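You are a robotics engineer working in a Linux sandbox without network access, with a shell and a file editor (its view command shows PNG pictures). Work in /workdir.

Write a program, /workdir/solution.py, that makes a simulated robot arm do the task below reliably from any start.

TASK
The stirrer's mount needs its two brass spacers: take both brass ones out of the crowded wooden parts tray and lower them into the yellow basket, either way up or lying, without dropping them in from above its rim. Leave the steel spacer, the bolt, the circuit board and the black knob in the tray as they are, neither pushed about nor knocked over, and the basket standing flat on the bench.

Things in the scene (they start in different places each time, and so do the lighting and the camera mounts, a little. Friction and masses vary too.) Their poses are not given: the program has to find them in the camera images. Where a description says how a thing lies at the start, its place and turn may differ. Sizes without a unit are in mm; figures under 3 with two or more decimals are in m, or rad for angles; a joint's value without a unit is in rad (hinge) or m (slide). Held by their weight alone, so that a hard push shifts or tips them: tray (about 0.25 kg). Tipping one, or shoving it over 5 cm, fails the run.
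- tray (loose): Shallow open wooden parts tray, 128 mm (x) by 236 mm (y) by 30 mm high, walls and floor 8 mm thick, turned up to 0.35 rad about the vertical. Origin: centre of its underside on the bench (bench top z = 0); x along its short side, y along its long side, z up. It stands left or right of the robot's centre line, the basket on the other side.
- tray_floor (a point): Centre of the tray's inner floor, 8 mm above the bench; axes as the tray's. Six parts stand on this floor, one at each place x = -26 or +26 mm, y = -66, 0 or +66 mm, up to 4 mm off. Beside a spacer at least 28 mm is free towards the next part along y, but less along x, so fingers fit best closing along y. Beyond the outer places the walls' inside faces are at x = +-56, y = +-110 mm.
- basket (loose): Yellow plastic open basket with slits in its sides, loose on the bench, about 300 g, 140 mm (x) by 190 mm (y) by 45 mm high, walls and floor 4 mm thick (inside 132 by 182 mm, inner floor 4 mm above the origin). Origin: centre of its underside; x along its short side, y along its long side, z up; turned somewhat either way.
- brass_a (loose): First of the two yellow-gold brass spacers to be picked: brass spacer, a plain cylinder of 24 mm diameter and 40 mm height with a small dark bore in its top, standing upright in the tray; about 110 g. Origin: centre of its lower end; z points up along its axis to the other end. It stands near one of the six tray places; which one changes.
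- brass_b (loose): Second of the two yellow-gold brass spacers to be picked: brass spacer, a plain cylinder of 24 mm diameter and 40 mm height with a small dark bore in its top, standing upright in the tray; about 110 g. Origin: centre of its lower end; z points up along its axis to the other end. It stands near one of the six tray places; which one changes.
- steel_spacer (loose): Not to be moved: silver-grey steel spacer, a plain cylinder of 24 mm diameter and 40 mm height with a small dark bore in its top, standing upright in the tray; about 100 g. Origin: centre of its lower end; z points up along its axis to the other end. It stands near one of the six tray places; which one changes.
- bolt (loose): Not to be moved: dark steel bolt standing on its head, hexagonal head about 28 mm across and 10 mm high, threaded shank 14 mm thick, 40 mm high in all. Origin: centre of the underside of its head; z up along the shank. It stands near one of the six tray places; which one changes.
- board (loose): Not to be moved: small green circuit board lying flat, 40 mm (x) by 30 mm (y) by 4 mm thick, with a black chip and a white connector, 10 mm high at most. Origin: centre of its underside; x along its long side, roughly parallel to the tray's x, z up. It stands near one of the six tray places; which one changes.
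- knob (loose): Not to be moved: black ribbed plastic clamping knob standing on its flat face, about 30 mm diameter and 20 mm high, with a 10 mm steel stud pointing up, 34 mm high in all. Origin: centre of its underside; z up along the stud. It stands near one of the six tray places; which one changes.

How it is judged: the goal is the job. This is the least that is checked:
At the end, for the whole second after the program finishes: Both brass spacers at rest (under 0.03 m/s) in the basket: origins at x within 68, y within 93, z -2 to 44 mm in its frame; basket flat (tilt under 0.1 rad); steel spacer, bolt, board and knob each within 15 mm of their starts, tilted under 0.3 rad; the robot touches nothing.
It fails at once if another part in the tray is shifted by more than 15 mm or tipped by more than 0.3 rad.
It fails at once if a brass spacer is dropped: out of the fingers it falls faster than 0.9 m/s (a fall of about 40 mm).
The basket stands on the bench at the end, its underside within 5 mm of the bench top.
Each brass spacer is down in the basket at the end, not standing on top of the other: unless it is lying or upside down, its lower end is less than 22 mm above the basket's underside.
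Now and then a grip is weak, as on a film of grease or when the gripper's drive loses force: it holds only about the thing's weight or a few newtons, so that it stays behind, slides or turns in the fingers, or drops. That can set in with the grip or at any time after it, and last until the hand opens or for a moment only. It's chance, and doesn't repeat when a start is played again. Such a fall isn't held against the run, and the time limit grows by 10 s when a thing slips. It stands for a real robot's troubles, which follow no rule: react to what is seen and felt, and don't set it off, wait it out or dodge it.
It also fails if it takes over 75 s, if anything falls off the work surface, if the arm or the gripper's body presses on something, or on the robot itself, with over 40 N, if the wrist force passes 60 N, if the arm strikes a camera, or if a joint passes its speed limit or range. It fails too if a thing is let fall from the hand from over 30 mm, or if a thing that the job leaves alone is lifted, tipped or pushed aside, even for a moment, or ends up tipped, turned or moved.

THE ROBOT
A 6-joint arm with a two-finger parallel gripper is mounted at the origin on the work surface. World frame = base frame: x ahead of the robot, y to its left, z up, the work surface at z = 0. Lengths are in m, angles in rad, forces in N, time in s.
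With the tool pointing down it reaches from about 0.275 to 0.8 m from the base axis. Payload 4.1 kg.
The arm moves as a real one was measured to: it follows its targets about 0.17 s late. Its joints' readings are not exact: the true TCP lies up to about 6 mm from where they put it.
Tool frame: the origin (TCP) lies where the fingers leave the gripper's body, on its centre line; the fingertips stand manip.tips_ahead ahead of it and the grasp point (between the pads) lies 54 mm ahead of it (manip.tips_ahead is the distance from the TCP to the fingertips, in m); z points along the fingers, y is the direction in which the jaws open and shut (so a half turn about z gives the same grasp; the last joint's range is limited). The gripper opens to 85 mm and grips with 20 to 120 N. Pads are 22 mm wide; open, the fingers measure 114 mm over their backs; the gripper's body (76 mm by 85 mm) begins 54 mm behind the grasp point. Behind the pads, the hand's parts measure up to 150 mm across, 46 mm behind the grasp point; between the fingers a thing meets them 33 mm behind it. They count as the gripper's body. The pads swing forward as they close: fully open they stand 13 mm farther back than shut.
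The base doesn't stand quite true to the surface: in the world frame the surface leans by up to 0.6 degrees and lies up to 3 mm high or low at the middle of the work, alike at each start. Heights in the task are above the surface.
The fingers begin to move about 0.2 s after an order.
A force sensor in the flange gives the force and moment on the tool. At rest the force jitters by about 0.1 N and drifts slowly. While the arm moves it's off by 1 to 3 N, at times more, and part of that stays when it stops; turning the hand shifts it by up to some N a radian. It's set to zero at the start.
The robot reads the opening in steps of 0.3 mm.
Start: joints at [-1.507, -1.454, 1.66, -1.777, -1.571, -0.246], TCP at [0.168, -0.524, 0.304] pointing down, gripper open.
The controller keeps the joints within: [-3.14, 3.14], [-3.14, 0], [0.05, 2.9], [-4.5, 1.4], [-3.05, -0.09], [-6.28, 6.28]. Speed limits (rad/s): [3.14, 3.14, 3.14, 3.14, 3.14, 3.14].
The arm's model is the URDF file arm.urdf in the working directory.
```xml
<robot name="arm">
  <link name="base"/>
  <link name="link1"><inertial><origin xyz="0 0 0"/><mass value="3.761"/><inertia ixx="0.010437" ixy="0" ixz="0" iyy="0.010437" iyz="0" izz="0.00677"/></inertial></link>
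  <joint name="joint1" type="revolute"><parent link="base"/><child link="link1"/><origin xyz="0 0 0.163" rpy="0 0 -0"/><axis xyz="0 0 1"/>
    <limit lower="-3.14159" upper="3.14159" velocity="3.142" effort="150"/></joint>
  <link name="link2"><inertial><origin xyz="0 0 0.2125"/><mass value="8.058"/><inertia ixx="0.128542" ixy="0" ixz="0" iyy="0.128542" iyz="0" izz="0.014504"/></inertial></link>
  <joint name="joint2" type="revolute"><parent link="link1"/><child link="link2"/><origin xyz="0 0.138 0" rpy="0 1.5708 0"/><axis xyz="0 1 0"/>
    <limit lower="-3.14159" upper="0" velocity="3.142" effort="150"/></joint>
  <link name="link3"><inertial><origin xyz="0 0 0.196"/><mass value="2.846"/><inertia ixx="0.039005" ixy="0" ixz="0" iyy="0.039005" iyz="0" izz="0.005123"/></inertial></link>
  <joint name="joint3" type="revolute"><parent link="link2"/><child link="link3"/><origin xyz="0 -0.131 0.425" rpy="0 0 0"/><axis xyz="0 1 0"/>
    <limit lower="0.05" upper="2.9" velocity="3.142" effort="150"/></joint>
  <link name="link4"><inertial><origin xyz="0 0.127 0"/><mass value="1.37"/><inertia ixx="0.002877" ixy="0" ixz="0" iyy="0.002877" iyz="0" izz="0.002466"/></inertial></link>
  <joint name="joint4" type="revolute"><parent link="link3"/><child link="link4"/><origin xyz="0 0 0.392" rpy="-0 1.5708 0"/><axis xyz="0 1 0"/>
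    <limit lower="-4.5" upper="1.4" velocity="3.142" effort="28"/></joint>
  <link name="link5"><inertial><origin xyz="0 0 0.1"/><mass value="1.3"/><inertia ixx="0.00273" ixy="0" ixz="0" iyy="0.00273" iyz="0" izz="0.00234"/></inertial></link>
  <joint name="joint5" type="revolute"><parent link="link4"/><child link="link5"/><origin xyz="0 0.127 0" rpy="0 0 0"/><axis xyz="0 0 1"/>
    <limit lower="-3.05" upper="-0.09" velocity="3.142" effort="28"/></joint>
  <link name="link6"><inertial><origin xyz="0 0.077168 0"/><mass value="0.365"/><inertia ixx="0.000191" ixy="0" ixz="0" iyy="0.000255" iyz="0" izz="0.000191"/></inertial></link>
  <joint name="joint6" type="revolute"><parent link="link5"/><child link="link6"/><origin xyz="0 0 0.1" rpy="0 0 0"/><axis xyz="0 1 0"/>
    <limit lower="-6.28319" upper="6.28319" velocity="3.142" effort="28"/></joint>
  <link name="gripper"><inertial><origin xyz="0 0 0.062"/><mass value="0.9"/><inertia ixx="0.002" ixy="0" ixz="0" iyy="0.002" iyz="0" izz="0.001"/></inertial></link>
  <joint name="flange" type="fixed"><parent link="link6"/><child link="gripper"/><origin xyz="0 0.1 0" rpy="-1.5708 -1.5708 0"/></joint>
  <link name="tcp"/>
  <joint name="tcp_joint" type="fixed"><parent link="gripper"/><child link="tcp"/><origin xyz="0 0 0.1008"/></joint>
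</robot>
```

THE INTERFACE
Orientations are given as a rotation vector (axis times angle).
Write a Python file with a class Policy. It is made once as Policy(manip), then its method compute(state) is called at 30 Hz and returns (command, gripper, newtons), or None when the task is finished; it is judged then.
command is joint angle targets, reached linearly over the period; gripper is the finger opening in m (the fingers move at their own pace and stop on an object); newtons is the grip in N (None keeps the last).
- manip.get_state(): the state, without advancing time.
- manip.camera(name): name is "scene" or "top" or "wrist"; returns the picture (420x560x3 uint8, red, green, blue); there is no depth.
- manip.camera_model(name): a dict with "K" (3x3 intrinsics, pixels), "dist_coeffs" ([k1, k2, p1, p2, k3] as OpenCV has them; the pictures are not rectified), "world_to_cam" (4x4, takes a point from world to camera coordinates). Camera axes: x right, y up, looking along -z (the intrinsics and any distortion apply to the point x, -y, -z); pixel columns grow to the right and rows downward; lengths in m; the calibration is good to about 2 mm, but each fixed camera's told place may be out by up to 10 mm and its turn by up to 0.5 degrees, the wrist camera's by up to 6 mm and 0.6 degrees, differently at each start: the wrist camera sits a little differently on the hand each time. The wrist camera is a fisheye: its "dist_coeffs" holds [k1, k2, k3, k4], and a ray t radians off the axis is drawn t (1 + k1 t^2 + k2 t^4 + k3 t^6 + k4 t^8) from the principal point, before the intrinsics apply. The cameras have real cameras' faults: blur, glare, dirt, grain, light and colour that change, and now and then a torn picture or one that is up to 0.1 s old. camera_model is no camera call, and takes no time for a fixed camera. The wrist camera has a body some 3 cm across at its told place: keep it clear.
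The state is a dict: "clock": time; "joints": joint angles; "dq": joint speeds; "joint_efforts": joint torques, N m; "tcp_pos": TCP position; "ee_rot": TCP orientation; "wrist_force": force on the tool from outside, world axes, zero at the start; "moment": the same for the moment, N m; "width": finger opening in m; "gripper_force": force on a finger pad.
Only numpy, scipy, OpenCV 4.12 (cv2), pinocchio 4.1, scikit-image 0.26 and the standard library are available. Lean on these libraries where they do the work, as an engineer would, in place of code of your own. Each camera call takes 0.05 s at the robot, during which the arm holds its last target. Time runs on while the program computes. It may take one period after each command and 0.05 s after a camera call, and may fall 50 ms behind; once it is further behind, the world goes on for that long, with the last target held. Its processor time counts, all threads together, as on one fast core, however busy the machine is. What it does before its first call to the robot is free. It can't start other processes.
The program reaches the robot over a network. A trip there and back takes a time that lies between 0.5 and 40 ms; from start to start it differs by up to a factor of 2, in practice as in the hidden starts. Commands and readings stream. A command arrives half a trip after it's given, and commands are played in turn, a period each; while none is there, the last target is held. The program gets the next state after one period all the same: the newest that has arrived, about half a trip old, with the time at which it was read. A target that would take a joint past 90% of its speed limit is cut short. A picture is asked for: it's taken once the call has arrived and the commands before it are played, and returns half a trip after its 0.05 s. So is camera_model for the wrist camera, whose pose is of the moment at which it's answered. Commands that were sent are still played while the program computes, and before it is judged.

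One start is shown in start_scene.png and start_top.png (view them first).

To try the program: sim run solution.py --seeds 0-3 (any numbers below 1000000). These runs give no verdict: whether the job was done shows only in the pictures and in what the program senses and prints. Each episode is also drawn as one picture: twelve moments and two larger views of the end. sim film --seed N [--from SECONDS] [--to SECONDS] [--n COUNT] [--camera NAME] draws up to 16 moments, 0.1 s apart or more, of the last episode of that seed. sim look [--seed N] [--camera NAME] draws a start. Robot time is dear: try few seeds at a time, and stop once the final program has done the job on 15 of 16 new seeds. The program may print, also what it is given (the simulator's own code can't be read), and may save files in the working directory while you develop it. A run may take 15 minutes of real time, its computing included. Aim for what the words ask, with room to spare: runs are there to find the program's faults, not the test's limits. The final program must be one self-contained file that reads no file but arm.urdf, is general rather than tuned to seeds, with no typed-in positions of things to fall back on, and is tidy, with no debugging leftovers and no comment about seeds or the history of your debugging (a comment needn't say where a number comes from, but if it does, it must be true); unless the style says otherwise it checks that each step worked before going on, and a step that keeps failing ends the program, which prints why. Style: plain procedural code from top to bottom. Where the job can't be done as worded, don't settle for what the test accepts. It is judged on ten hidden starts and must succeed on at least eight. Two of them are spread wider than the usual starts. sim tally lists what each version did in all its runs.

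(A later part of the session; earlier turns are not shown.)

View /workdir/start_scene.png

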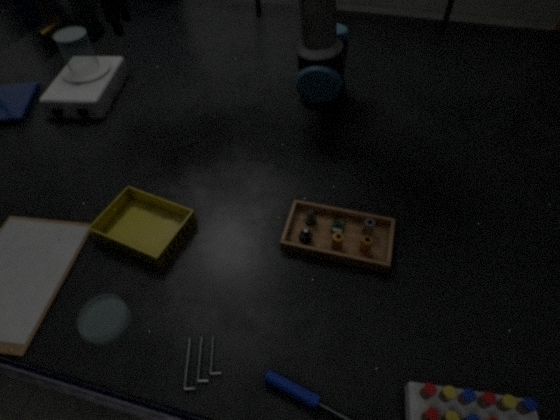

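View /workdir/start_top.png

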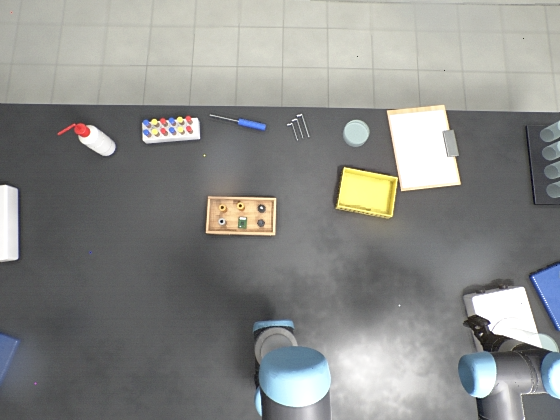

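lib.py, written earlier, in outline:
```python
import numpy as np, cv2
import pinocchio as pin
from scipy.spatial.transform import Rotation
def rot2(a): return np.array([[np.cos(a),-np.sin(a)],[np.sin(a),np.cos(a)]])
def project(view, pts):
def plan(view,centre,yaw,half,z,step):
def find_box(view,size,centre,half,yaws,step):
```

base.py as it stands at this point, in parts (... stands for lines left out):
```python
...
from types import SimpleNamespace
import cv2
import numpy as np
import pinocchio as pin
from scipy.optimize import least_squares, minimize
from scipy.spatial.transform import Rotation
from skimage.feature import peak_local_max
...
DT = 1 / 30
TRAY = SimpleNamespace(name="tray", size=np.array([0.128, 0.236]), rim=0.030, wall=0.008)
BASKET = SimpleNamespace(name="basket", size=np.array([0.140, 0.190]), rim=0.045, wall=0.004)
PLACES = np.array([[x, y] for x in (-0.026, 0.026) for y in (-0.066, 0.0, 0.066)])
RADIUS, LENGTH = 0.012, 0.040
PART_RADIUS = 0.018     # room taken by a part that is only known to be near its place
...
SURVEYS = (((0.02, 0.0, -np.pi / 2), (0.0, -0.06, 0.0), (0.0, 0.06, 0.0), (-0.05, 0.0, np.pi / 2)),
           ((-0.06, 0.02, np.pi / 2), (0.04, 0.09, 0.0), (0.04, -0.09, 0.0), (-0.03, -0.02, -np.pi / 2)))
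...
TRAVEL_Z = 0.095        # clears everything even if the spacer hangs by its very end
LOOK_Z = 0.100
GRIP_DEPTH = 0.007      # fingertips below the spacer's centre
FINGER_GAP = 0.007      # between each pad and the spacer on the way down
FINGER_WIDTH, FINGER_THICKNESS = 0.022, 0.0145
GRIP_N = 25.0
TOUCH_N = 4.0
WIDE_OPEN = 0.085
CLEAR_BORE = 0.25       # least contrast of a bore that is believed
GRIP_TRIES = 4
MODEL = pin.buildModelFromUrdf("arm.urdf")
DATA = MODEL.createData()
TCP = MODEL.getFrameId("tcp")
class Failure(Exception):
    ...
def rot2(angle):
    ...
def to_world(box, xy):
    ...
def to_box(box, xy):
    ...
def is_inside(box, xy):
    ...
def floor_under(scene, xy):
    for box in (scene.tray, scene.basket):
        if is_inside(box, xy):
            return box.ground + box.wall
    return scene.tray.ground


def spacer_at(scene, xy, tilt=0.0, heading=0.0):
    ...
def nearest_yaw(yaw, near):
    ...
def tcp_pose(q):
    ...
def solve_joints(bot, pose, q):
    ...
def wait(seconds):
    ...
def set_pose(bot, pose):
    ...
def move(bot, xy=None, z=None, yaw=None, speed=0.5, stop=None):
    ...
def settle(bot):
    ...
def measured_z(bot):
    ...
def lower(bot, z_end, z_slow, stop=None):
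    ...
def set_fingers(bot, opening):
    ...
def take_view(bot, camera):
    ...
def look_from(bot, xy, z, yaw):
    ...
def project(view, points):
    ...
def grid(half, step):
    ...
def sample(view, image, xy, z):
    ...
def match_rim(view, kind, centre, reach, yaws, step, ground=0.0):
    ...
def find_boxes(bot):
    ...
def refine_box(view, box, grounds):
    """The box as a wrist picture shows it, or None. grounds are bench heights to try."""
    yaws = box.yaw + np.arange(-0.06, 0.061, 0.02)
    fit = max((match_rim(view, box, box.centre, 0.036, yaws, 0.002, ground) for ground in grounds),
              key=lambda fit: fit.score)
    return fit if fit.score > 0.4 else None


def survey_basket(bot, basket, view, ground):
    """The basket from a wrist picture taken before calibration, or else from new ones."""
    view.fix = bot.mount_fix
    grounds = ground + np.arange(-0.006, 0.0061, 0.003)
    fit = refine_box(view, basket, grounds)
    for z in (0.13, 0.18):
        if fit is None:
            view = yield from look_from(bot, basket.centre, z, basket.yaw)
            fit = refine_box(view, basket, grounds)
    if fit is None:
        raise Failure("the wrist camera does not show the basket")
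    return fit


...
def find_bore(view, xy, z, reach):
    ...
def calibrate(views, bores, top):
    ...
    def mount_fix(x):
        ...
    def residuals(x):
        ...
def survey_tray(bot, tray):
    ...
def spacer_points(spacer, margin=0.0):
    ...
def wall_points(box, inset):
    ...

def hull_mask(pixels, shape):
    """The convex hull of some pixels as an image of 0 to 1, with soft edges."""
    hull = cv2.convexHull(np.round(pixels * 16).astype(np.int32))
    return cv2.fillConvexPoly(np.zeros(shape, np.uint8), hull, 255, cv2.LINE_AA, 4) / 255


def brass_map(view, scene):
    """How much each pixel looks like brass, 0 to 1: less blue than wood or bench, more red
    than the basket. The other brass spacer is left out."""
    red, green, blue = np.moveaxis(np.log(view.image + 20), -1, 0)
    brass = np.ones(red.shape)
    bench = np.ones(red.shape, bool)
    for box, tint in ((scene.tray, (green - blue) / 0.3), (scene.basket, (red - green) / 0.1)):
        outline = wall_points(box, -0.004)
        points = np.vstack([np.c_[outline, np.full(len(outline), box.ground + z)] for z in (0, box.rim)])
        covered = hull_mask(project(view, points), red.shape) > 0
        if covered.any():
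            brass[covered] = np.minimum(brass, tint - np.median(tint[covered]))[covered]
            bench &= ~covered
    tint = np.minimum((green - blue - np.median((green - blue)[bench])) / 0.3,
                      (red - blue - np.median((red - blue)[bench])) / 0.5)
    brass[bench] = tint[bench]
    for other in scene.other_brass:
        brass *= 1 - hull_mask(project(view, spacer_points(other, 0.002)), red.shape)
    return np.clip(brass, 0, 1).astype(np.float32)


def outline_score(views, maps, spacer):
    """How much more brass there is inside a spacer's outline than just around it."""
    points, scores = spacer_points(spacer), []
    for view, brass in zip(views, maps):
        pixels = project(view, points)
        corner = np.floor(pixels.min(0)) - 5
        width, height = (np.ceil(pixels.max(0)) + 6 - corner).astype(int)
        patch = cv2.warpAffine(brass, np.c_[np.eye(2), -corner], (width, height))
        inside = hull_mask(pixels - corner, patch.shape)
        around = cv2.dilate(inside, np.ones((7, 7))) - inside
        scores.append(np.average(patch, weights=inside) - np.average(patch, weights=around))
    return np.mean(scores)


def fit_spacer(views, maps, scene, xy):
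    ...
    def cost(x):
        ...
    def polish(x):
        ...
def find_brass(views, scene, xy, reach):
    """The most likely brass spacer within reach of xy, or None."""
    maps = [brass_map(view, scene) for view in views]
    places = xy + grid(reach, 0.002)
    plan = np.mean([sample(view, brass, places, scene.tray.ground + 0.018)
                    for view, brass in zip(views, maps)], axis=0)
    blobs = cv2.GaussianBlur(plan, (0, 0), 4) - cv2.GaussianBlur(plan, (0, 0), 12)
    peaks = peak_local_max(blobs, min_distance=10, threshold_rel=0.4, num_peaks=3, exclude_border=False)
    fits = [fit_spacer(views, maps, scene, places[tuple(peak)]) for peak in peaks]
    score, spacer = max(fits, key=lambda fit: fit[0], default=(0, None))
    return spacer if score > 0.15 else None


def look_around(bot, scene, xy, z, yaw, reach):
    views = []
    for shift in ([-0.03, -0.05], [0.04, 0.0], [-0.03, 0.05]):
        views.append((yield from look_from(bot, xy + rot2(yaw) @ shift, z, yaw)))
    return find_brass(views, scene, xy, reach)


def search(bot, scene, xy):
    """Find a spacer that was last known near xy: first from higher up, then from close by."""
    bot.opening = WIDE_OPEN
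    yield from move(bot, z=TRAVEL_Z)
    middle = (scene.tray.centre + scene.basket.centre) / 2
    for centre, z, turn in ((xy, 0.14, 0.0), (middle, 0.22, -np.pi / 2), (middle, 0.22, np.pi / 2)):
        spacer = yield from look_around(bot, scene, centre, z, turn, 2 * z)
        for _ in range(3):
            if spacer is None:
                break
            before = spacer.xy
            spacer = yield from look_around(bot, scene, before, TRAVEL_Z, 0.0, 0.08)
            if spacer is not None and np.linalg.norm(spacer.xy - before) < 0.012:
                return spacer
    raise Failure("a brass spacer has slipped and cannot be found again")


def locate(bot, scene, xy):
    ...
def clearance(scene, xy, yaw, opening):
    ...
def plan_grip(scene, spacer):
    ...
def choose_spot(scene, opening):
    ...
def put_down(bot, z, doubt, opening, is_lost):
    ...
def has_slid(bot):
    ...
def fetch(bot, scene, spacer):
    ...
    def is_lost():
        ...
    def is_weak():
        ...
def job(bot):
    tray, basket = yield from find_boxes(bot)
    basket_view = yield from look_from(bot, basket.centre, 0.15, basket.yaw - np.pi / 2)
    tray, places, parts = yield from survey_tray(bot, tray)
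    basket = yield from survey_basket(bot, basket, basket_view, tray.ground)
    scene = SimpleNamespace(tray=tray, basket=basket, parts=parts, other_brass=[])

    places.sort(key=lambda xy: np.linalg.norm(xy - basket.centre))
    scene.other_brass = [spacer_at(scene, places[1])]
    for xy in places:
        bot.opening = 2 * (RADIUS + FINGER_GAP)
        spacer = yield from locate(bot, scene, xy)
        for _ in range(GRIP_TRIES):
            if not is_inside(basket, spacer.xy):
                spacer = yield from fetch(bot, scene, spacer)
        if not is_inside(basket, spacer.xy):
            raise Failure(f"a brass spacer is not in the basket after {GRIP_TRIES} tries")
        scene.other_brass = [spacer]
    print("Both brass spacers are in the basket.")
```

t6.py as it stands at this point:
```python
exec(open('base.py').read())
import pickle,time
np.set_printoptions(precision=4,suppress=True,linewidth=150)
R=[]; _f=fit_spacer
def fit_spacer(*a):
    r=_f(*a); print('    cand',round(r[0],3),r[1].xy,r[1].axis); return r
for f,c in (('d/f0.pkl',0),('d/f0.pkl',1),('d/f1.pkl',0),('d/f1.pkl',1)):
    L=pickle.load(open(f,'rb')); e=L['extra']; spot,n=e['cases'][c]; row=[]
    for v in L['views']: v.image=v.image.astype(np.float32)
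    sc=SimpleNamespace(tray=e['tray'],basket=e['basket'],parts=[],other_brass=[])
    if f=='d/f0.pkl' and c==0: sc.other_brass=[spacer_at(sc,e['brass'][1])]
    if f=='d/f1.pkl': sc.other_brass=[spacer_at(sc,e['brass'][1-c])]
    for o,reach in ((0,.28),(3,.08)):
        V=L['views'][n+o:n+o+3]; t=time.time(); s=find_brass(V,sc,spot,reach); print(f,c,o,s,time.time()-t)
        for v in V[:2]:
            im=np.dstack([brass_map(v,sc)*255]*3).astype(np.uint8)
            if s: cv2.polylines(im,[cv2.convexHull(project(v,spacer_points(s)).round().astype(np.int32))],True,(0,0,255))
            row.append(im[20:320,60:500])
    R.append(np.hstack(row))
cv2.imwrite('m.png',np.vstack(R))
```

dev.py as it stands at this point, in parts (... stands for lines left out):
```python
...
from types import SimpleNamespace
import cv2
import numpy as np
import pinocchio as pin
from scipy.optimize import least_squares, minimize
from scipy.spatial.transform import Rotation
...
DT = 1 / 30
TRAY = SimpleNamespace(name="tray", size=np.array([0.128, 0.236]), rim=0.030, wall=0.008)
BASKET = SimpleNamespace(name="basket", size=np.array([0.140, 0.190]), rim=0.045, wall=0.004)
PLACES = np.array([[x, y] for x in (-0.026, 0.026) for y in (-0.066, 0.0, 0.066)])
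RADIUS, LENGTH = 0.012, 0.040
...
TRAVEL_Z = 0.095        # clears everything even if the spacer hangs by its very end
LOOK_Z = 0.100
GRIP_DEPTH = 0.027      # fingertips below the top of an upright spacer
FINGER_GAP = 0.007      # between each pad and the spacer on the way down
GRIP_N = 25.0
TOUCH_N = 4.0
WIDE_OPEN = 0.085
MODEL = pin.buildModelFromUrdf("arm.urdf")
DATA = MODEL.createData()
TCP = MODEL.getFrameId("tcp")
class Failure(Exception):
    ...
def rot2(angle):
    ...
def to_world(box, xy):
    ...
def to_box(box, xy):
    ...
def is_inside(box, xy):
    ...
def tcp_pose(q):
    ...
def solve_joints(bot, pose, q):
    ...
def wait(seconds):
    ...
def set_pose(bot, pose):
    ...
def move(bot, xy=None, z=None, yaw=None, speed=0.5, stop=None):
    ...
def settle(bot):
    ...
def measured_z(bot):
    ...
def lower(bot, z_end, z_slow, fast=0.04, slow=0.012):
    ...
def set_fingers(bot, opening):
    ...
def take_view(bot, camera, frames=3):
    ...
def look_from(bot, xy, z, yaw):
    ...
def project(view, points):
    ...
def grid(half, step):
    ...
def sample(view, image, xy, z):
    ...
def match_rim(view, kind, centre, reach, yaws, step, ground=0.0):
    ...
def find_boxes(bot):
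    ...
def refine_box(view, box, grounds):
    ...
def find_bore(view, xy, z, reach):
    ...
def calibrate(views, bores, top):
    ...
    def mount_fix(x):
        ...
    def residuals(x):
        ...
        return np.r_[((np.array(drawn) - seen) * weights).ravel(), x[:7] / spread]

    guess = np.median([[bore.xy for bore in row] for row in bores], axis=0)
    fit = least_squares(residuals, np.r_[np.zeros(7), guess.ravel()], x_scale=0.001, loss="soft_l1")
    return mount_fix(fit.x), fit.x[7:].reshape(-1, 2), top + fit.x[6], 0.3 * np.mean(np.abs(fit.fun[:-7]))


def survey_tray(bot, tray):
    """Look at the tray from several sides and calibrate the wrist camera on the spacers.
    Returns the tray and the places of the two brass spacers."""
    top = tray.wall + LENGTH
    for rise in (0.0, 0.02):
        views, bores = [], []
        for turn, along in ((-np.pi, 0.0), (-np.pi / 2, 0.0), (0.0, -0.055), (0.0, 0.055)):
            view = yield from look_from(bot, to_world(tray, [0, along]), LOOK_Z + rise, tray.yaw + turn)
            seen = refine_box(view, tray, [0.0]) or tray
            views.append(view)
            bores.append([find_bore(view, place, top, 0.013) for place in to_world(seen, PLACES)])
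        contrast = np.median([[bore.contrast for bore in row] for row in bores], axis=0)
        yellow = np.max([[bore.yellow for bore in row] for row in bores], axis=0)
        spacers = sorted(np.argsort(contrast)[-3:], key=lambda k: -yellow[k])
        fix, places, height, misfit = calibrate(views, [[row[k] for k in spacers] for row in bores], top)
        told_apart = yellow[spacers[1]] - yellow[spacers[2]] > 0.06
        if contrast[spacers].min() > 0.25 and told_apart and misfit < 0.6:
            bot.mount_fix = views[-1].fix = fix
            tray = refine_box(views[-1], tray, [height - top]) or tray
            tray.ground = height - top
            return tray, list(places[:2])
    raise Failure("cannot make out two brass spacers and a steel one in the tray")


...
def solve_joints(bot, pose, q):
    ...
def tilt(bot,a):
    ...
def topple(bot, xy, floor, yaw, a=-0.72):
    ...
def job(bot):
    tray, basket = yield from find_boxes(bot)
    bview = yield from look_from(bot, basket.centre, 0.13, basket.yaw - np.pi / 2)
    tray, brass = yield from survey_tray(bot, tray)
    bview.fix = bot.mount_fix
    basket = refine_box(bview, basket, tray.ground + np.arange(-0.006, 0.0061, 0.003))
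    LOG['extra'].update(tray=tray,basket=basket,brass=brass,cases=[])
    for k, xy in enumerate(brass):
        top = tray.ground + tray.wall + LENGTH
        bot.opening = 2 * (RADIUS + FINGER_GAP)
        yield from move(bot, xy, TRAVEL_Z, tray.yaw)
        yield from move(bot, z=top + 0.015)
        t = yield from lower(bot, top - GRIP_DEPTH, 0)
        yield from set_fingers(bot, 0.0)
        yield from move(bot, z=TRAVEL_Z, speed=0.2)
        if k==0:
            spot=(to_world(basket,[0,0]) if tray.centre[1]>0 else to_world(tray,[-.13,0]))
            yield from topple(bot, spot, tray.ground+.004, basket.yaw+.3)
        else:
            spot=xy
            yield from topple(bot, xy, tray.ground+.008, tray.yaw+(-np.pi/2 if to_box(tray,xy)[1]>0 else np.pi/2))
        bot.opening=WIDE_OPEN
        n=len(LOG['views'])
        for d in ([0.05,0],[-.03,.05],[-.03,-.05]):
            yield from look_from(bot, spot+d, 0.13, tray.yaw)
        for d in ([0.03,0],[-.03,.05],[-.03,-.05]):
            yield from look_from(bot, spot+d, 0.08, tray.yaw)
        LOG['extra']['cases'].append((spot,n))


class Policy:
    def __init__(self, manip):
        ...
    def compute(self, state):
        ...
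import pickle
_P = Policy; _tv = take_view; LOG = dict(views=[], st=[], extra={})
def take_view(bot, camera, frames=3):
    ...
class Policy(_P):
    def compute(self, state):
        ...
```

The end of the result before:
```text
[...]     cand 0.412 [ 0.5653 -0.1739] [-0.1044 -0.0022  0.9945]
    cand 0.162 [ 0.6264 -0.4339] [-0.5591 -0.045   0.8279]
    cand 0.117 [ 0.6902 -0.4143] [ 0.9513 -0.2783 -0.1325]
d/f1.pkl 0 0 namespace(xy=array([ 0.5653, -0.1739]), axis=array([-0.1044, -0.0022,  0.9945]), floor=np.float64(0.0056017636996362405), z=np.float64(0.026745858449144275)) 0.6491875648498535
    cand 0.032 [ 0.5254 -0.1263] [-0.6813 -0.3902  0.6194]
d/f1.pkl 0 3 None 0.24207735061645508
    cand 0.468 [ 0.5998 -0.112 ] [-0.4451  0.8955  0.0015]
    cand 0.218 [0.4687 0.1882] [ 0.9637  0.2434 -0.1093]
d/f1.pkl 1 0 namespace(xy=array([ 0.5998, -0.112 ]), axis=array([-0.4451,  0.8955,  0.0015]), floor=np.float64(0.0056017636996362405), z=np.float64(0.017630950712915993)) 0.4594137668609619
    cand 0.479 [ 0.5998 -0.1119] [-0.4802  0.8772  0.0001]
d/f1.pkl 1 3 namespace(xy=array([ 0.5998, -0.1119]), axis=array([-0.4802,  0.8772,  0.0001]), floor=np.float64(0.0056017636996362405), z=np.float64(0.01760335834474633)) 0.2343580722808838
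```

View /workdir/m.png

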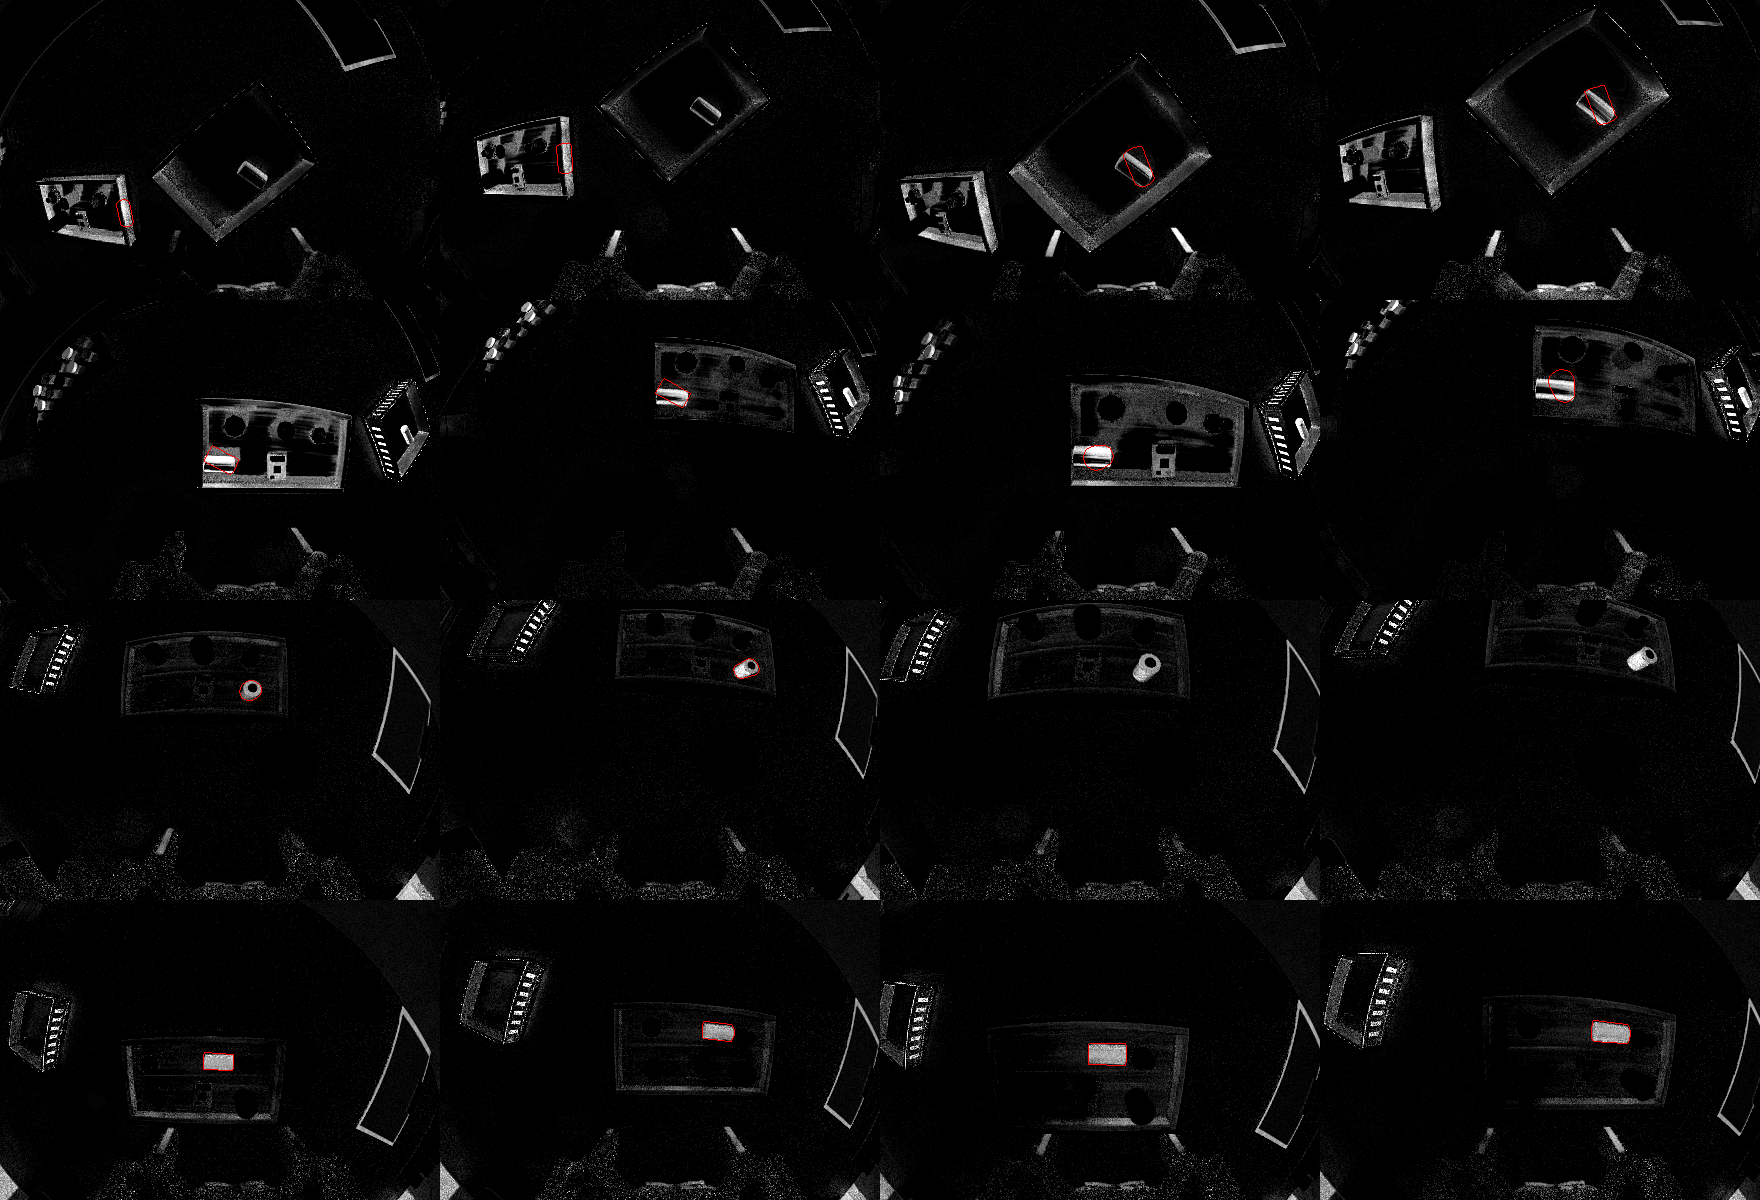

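```bash
cd /workdir; python - <<'E'
s=open('base.py').read()
def rep(a,b):
    global s
    assert s.count(a)==1,a
    s=s.replace(a,b)
a=s.index('def brass_map('); b=s.index('def outline_score')
s=s[:a]+'''def box_mask(view, box, inset, heights):
    """The pixels within the outline of a box's section at the given heights."""
    outline = wall_points(box, inset)
    points = np.vstack([np.c_[outline, np.full(len(outline), box.ground + z)] for z in heights])
    return hull_mask(project(view, points), view.image.shape[:2]) > 0


def brass_map(view, scene):
    """How much each pixel looks like brass, 0 to 1: less blue than wood or bench, more red
    than the basket. The boxes' outsides and the other brass spacer are left out."""
    red, green, blue = np.moveaxis(np.log(cv2.GaussianBlur(view.image, (0, 0), 0.7) + 20), -1, 0)
    brass = np.minimum((green - blue - np.median(green - blue)) / 0.3, (red - blue - np.median(red - blue)) / 0.5)
    for box, tint in ((scene.tray, (green - blue) / 0.25), (scene.basket, (red - green) / 0.08)):
        brass[box_mask(view, box, -0.003, (0, box.rim))] = 0
        opening = box_mask(view, box, box.wall / 2, [box.rim])
        floor = box_mask(view, box, box.wall, [box.wall])
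        for face in (opening & floor, opening & ~floor):
            if face.any():
                brass[face] = tint[face] - np.median(tint[face])
    for other in scene.other_brass:
        brass[hull_mask(project(view, spacer_points(other, 0.002)), brass.shape) > 0] = 0
    # Closing fills the bore and the white streak of glare along a lying spacer.
    disc = cv2.getStructuringElement(cv2.MORPH_ELLIPSE, (13, 13))
    return cv2.morphologyEx(np.clip(brass, 0, 1), cv2.MORPH_CLOSE, disc)


'''+s[b:]
rep('''    peaks = peak''','''    for box in (scene.tray, scene.basket):
        from_wall = np.max(np.abs(to_box(box, places)) - (box.size - box.wall) / 2, axis=-1)
        blobs[np.abs(from_wall) < box.wall / 2 + RADIUS / 2] = 0
    peaks = peak''')
rep("threshold_rel=0.4, num_peaks=3","threshold_rel=0.4, num_peaks=4")
open('base.py','w').write(s)
E
sed -i "s/^    if f=='d\/f1.pkl'/    if f=='d\/f0.pkl' and c==1: sc.other_brass=[spacer_at(sc,[.516,-.205],1.57,.3)]\n&/" t6.py; python t6.py
```

View /workdir/m.png

```text
    cand 0.216 [0.6075 0.0989] [ 0.4668 -0.8842  0.0193]
    cand 0.325 [0.5056 0.0691] [0.4547 0.8903 0.0233]
    cand 0.288 [ 0.5165 -0.2046] [ 0.8325  0.554  -0.009 ]
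    cand 0.177 [0.5837 0.0159] [-0.1081 -0.5811  0.8067]
d/f0.pkl 0 0 namespace(xy=array([0.5056, 0.0691]), axis=array([0.4547, 0.8903, 0.0233]), floor=np.float64(0.0069212129831151825), z=np.float64(0.019384880994929146)) 1.0385196208953857
    cand 0.356 [ 0.5166 -0.2041] [ 0.8407  0.5373 -0.0677]
    cand 0.179 [ 0.5673 -0.0891] [-0.2145  0.4711  0.8556]
d/f0.pkl 0 3 namespace(xy=array([ 0.5166, -0.2041]), axis=array([ 0.8407,  0.5373, -0.0677]), floor=np.float64(-0.0030787870168848177), z=np.float64(0.010248268566837023)) 0.5604860782623291
    cand 0.562 [0.5906 0.2103] [0.421  0.9066 0.028 ]
    cand 0.195 [0.5491 0.136 ] [ 0.9568 -0.2203 -0.1898]
d/f0.pkl 1 0 namespace(xy=array([0.5906, 0.2103]), axis=array([0.421 , 0.9066, 0.028 ]), floor=np.float64(0.0069212129831151825), z=np.float64(0.019476332081085648)) 0.5594823360443115
    cand 0.621 [0.5907 0.2098] [0.3924 0.9197 0.011 ]
d/f0.pkl 1 3 namespace(xy=array([0.5907, 0.2098]), axis=array([0.3924, 0.9197, 0.011 ]), floor=np.float64(0.0069212129831151825), z=np.float64(0.01914112712823835)) 0.30826354026794434
    cand 0.532 [ 0.5655 -0.1742] [-0.129   0.0103  0.9916]
    cand 0.161 [ 0.6253 -0.4312] [-0.5901  0.1011  0.801 ]
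d/f1.pkl 0 0 namespace(xy=array([ 0.5655, -0.1742]), axis=array([-0.129 ,  0.0103,  0.9916]), floor=np.float64(0.0056017636996362405), z=np.float64(0.02698670415647173)) 0.5545952320098877
    cand 0.053 [ 0.5298 -0.1231] [0.8512 0.2168 0.478 ]
d/f1.pkl 0 3 None 0.30489230155944824
    cand 0.522 [ 0.5995 -0.1126] [-0.4329  0.9015 -0.0009]
d/f1.pkl 1 0 namespace(xy=array([ 0.5995, -0.1126]), axis=array([-0.4329,  0.9015, -0.0009]), floor=np.float64(0.0056017636996362405), z=np.float64(0.017618979858872827)) 0.31532883644104004
    cand 0.543 [ 0.5994 -0.112 ] [-0.4565  0.8897 -0.001 ]
d/f1.pkl 1 3 namespace(xy=array([ 0.5994, -0.112 ]), axis=array([-0.4565,  0.8897, -0.001 ]), floor=np.float64(0.0056017636996362405), z=np.float64(0.01762194734659057)) 0.2954723834991455
```

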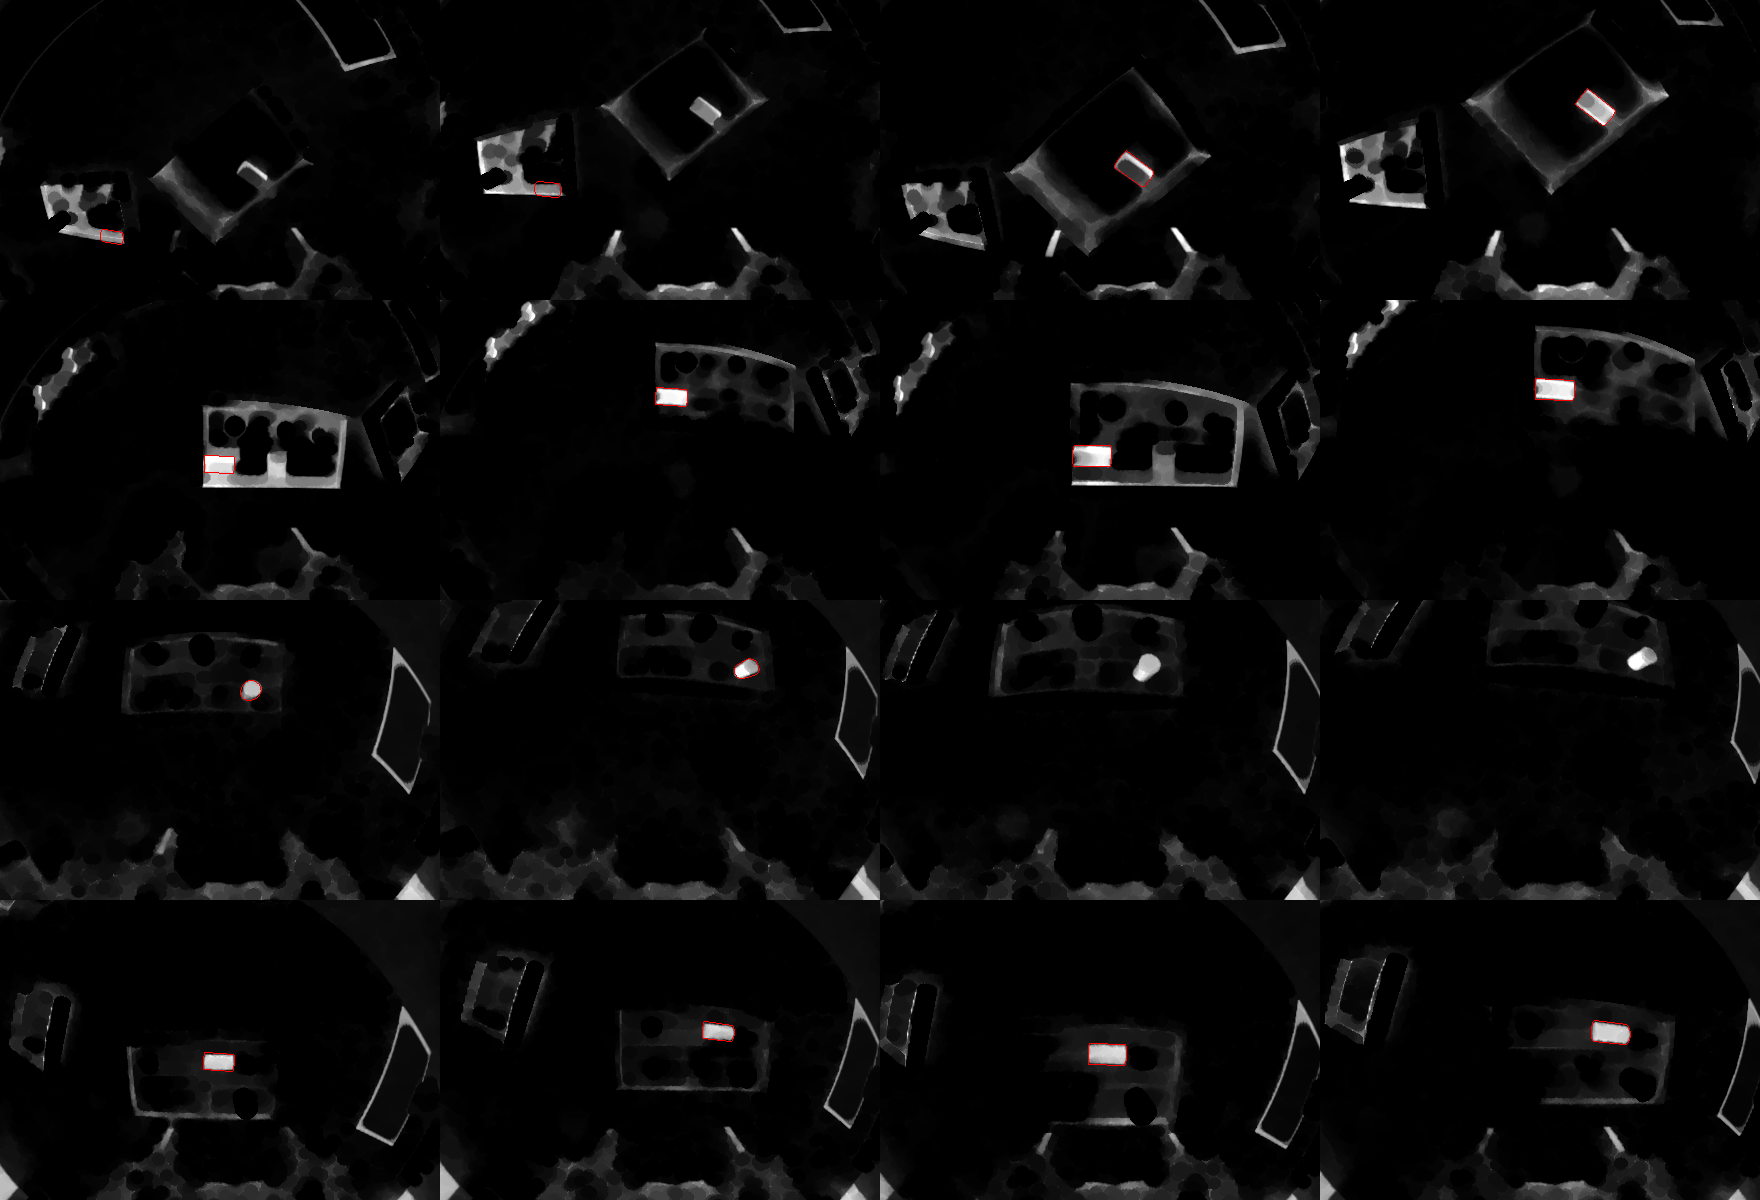

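```bash
cd /workdir; python - <<'E'
s=open('base.py').read()
def rep(a,b):
    global s
    assert s.count(a)==1,a
    s=s.replace(a,b)
rep('''"""The most likely brass spacer within reach of xy, or None."""''','''"""The most likely brass spacer within reach of xy, after its score."""''')
rep('''    score, spacer = max(fits, key=lambda fit: fit[0], default=(0, None))
    return spacer if score > 0.15 else None
''','''    return max(fits, key=lambda fit: fit[0] - 0.6 * np.linalg.norm(fit[1].xy - xy), default=(0, None))
''')
a=s.index('    for centre, z, turn in ((xy'); b=s.index('    raise Failure("a brass spacer has slipped')
s=s[:a]+'''    for centre, z, turn in ((xy, 0.13, 0.0), (middle, 0.22, -np.pi / 2), (middle, 0.22, np.pi / 2)):
        for _ in range(3):
            score, spacer = yield from look_around(bot, scene, centre, z, turn, 2 * z)
            close_up = score > 0.15 and z < 0.15 and np.linalg.norm(spacer.xy - centre) < 0.06
            if close_up and score > 0.25:
                return spacer
            if score < 0.15 or (close_up and z == LOOK_Z):
                break
            centre, z = spacer.xy, LOOK_Z
'''+s[b:]
rep('''near xy: first from higher up, then from close by."""''','''near xy. It is believed only when seen close up."""''')
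open('base.py','w').write(s)
E
cat > t7.py <<'E'
from lib import *
import pickle
D=pickle.load(open('d/c_675_229.pkl','rb'))[0]
for z in np.arange(.02,.13,.01):
    M=[]
    for v in (D[1],D[2],D[3],D[0]):
        p=plan(v,np.array([.87,.38]),0,(.08,.12),z,.002)[0]; m=np.clip(p[...,2]-p[...,0]-30,0,None); M.append(m.ravel()/np.linalg.norm(m))
    print(round(z,2),round(M[0]@M[2],2),round(M[1]@M[2],2),round(M[3]@M[1],2))
E
python t7.py
cat >> log.py <<'E'
def _wrap(name):
    f=globals()[name]
    def g(bot,*a,**k):
        r=yield from f(bot,*a,**k)
        if name=='lower': print(' %.1f lower touch=%s z=%.4f end=%.4f'%(bot.state['clock'],r,measured_z(bot),a[0]))
        elif name=='survey_basket': print(' %.1f basket %.2f'%(bot.state['clock'],r.score),r.centre.round(3),round(r.ground,4))
        elif name=='survey_tray': print(' %.1f tray %.2f'%(bot.state['clock'],r[0].score),r[0].centre.round(3),round(r[0].ground,4),np.round(r[1],4).tolist())
        elif name=='look_around': print(' %.1f look %.2f'%(bot.state['clock'],r[0]),r[1] and (r[1].xy.round(4),r[1].axis.round(2)))
        else:
            LOG['extra']['scene']=a[0]; print(' %.1f locate'%bot.state['clock'],r.xy.round(4),'off',(r.xy-a[1]).round(4),'in basket frame',to_box(a[0].basket,r.xy).round(3))
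        return r
    globals()[name]=g
for _n in ('lower','survey_basket','survey_tray','look_around','locate'): _wrap(_n)
_cal=calibrate
def calibrate(v,b,t):
    r=_cal(v,b,t); print(' cal misfit %.2f'%r[3],'contrast',np.median([[x.contrast for x in w] for w in b],0).round(2),'yellow',np.max([[x.yellow for x in w] for w in b],0).round(2)); return r
_pg=plan_grip
def plan_grip(sc,sp):
    g=_pg(sc,sp); print(' grip room %.4f open %.3f relyaw %.2f'%(g.room,g.opening,g.yaw-sc.tray.yaw)); return g
E
cat base.py tail.py > solution.py; cat solution.py log.py > dev.py; sim run dev.py --seeds 100-103
```

```text
0.02 0.18 0.05 0.12
0.03 0.32 0.13 0.3
0.04 0.46 0.36 0.51
0.05 0.55 0.51 0.81
0.06 0.56 0.58 0.7
0.07 0.45 0.52 0.19
0.08 0.29 0.36 0.01
0.09 0.15 0.18 0.0
0.1 0.12 0.04 0.0
0.11 0.2 0.04 0.0
0.12 0.18 0.0 0.0
seed 100: ran (38.49 s, 0.36 s of it while the program computed)
  peaks (forces smoothed over 0.04 s; joint_speed as a share of its limit): {'wrist_N': 10.23, 'joint_speed': 0.69}
  printed:
     cal misfit 0.13 contrast [0.76 0.63 0.7 ] yellow [0.33 0.33 0.01]
     10.6 tray 0.86 [0.545 0.182] -0.0017 [[0.5732, 0.1786], [0.5808, 0.2439]]
     10.6 basket 0.88 [ 0.632 -0.206] -0.0047
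     13.0 locate [0.5731 0.1795] off [-0.0001  0.0008] in basket frame [-0.051  0.386]
     grip room 0.0171 open 0.038 relyaw -0.00
     15.3 lower touch=False z=0.0198 end=0.0193
     22.2 lower touch=True z=0.0129 end=0.0033
     23.8 locate [ 0.632  -0.2414] off [-0.0005 -0.0005] in basket frame [-0.    -0.035]
     26.2 locate [0.5803 0.2447] off [-0.0004  0.0008] in basket frame [-0.042  0.452]
     grip room 0.0084 open 0.038 relyaw -0.00
     28.6 lower touch=False z=0.0198 end=0.0193
     35.5 lower touch=True z=0.0131 end=0.0033
     37.0 locate [ 0.6306 -0.1715] off [-0.0005 -0.0006] in basket frame [-0.001  0.034]
    Both brass spacers are in the basket.
    d/r_72261.pkl
seed 101: ran (36.66 s, 0.29 s of it while the program computed)
  peaks (forces smoothed over 0.04 s; joint_speed as a share of its limit): {'wrist_N': 11.16, 'joint_speed': 0.7}
  printed:
     cal misfit 0.07 contrast [0.72 0.72 0.7 ] yellow [ 0.37  0.37 -0.01]
     11.0 tray 0.84 [ 0.517 -0.256] -0.0025 [[0.4978, -0.1855], [0.4882, -0.2488]]
     11.0 basket 0.88 [0.529 0.07 ] -0.0025
     13.3 locate [ 0.4976 -0.1855] off [-0.0002  0.    ] in basket frame [ 0.095 -0.239]
     grip room 0.0094 open 0.038 relyaw -0.00
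     15.7 lower touch=False z=0.0190 end=0.0185
     21.6 lower touch=True z=0.0156 end=0.0055
     23.1 locate [0.5115 0.0388] off [-0.0009 -0.0001] in basket frame [-0.001 -0.036]
     24.9 locate [ 0.4882 -0.2487] off [0.0001 0.0001] in basket frame [ 0.117 -0.299]
     grip room 0.0152 open 0.038 relyaw -0.00
     27.3 lower touch=False z=0.0190 end=0.0185
     33.6 lower touch=True z=0.0174 end=0.0055
     35.2 locate [0.545  0.1004] off [-0.0009  0.0001] in basket frame [-0.001  0.035]
    Both brass spacers are in the basket.
    d/r_92786.pkl
seed 102: ran (37.42 s, 0.33 s of it while the program computed)
  peaks (forces smoothed over 0.04 s; joint_speed as a share of its limit): {'wrist_N': 13.29, 'joint_speed': 0.69}
  printed:
     cal misfit 0.11 contrast [0.63 0.57 0.5 ] yellow [ 0.32  0.31 -0.01]
     10.2 tray 0.83 [0.561 0.102] -0.0068 [[0.6126, 0.152], [0.506, 0.0521]]
     10.2 basket 0.84 [ 0.485 -0.249] -0.0098
     12.3 locate [0.5062 0.0524] off [0.0002 0.0003] in basket frame [-0.039  0.3  ]
     grip room 0.0080 open 0.038 relyaw 0.00
     14.8 lower touch=False z=0.0147 end=0.0142
     21.3 lower touch=True z=0.0081 end=-0.0018
     22.9 locate [ 0.4768 -0.2843] off [-0.0008 -0.0005] in basket frame [-0.001 -0.036]
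     25.2 locate [0.6124 0.1525] off [-0.0001  0.0005] in basket frame [0.045 0.419]
     grip room 0.0091 open 0.038 relyaw 0.00
     27.6 lower touch=False z=0.0147 end=0.0142
     34.4 lower touch=True z=0.0081 end=-0.0018
     36.0 locate [ 0.4907 -0.2157] off [-0.0008 -0.0006] in basket frame [-0.001  0.034]
    Both brass spacers are in the basket.
    d/r_45091.pkl
seed 103: ran (36.69 s, 0.34 s of it while the program computed)
  peaks (forces smoothed over 0.04 s; joint_speed as a share of its limit): {'wrist_N': 11.34, 'joint_speed': 0.7}
  printed:
     cal misfit 0.09 contrast [0.73 0.72 0.66] yellow [ 0.32  0.32 -0.02]
     11.2 tray 0.86 [ 0.586 -0.091] -0.0031 [[0.585, -0.0213], [0.6282, -0.1437]]
     11.2 basket 0.88 [0.574 0.182] -0.0031
     13.6 locate [ 0.5848 -0.0213] off [-0.0002 -0.0001] in basket frame [ 0.006 -0.204]
     grip room 0.0110 open 0.038 relyaw 0.00
     16.0 lower touch=False z=0.0184 end=0.0179
     21.5 lower touch=True z=0.0153 end=0.0049
     23.1 locate [0.5749 0.1465] off [-0.0002 -0.0006] in basket frame [-0.    -0.036]
     24.9 locate [ 0.6286 -0.1436] off [0.0004 0.    ] in basket frame [ 0.048 -0.327]
     grip room 0.0121 open 0.038 relyaw 0.00
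     27.2 lower touch=False z=0.0184 end=0.0179
     33.7 lower touch=True z=0.0165 end=0.0049
     35.2 locate [0.5731 0.2165] off [-0.0006 -0.0006] in basket frame [-0.001  0.034]
    Both brass spacers are in the basket.
    d/r_75733.pkl
seed 100 drawn, picture: /workdir/pics/film_12_100.png
seed 101 drawn, picture: /workdir/pics/film_12_101.png
seed 102 drawn, picture: /workdir/pics/film_12_102.png
seed 103 drawn, picture: /workdir/pics/film_12_103.png
4 run
```

View /workdir/pics/film_12_102.png

```bash
cd /workdir; sim tally
```

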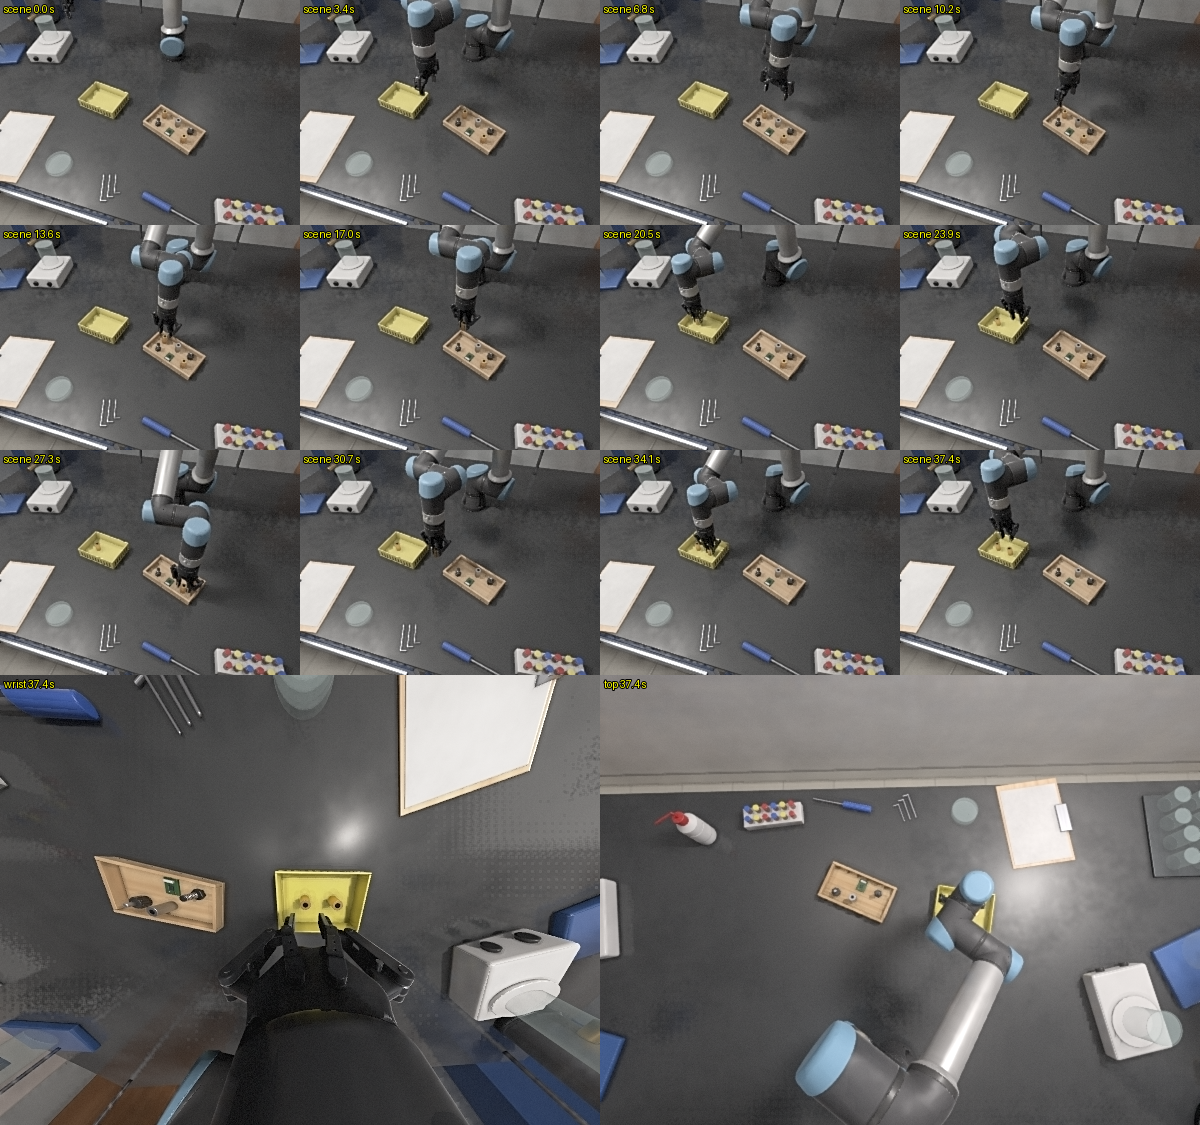

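```text
version 1, probe.py: 1 runs, on seeds 0; peak wrist force 0 N, highest fall 0 mm, largest shift of a thing to be left alone 0 mm
version 2, collect.py: 3 runs, on seeds 9-11; peak wrist force 1 N, highest fall 0 mm, largest shift of a thing to be left alone 0 mm
version 3, dev.py: 2 runs, on seeds 0-1; peak wrist force 11 N, highest fall 0 mm, largest shift of a thing to be left alone 0 mm
version 4, dev.py: 2 runs, on seeds 0-1; peak wrist force 3 N, highest fall 10 mm, largest shift of a thing to be left alone 0 mm
version 5, dev.py: 4 runs, on seeds 100-103; peak wrist force 13 N, highest fall 0 mm, largest shift of a thing to be left alone 0 mm
The program as it stands hasn't run.
```

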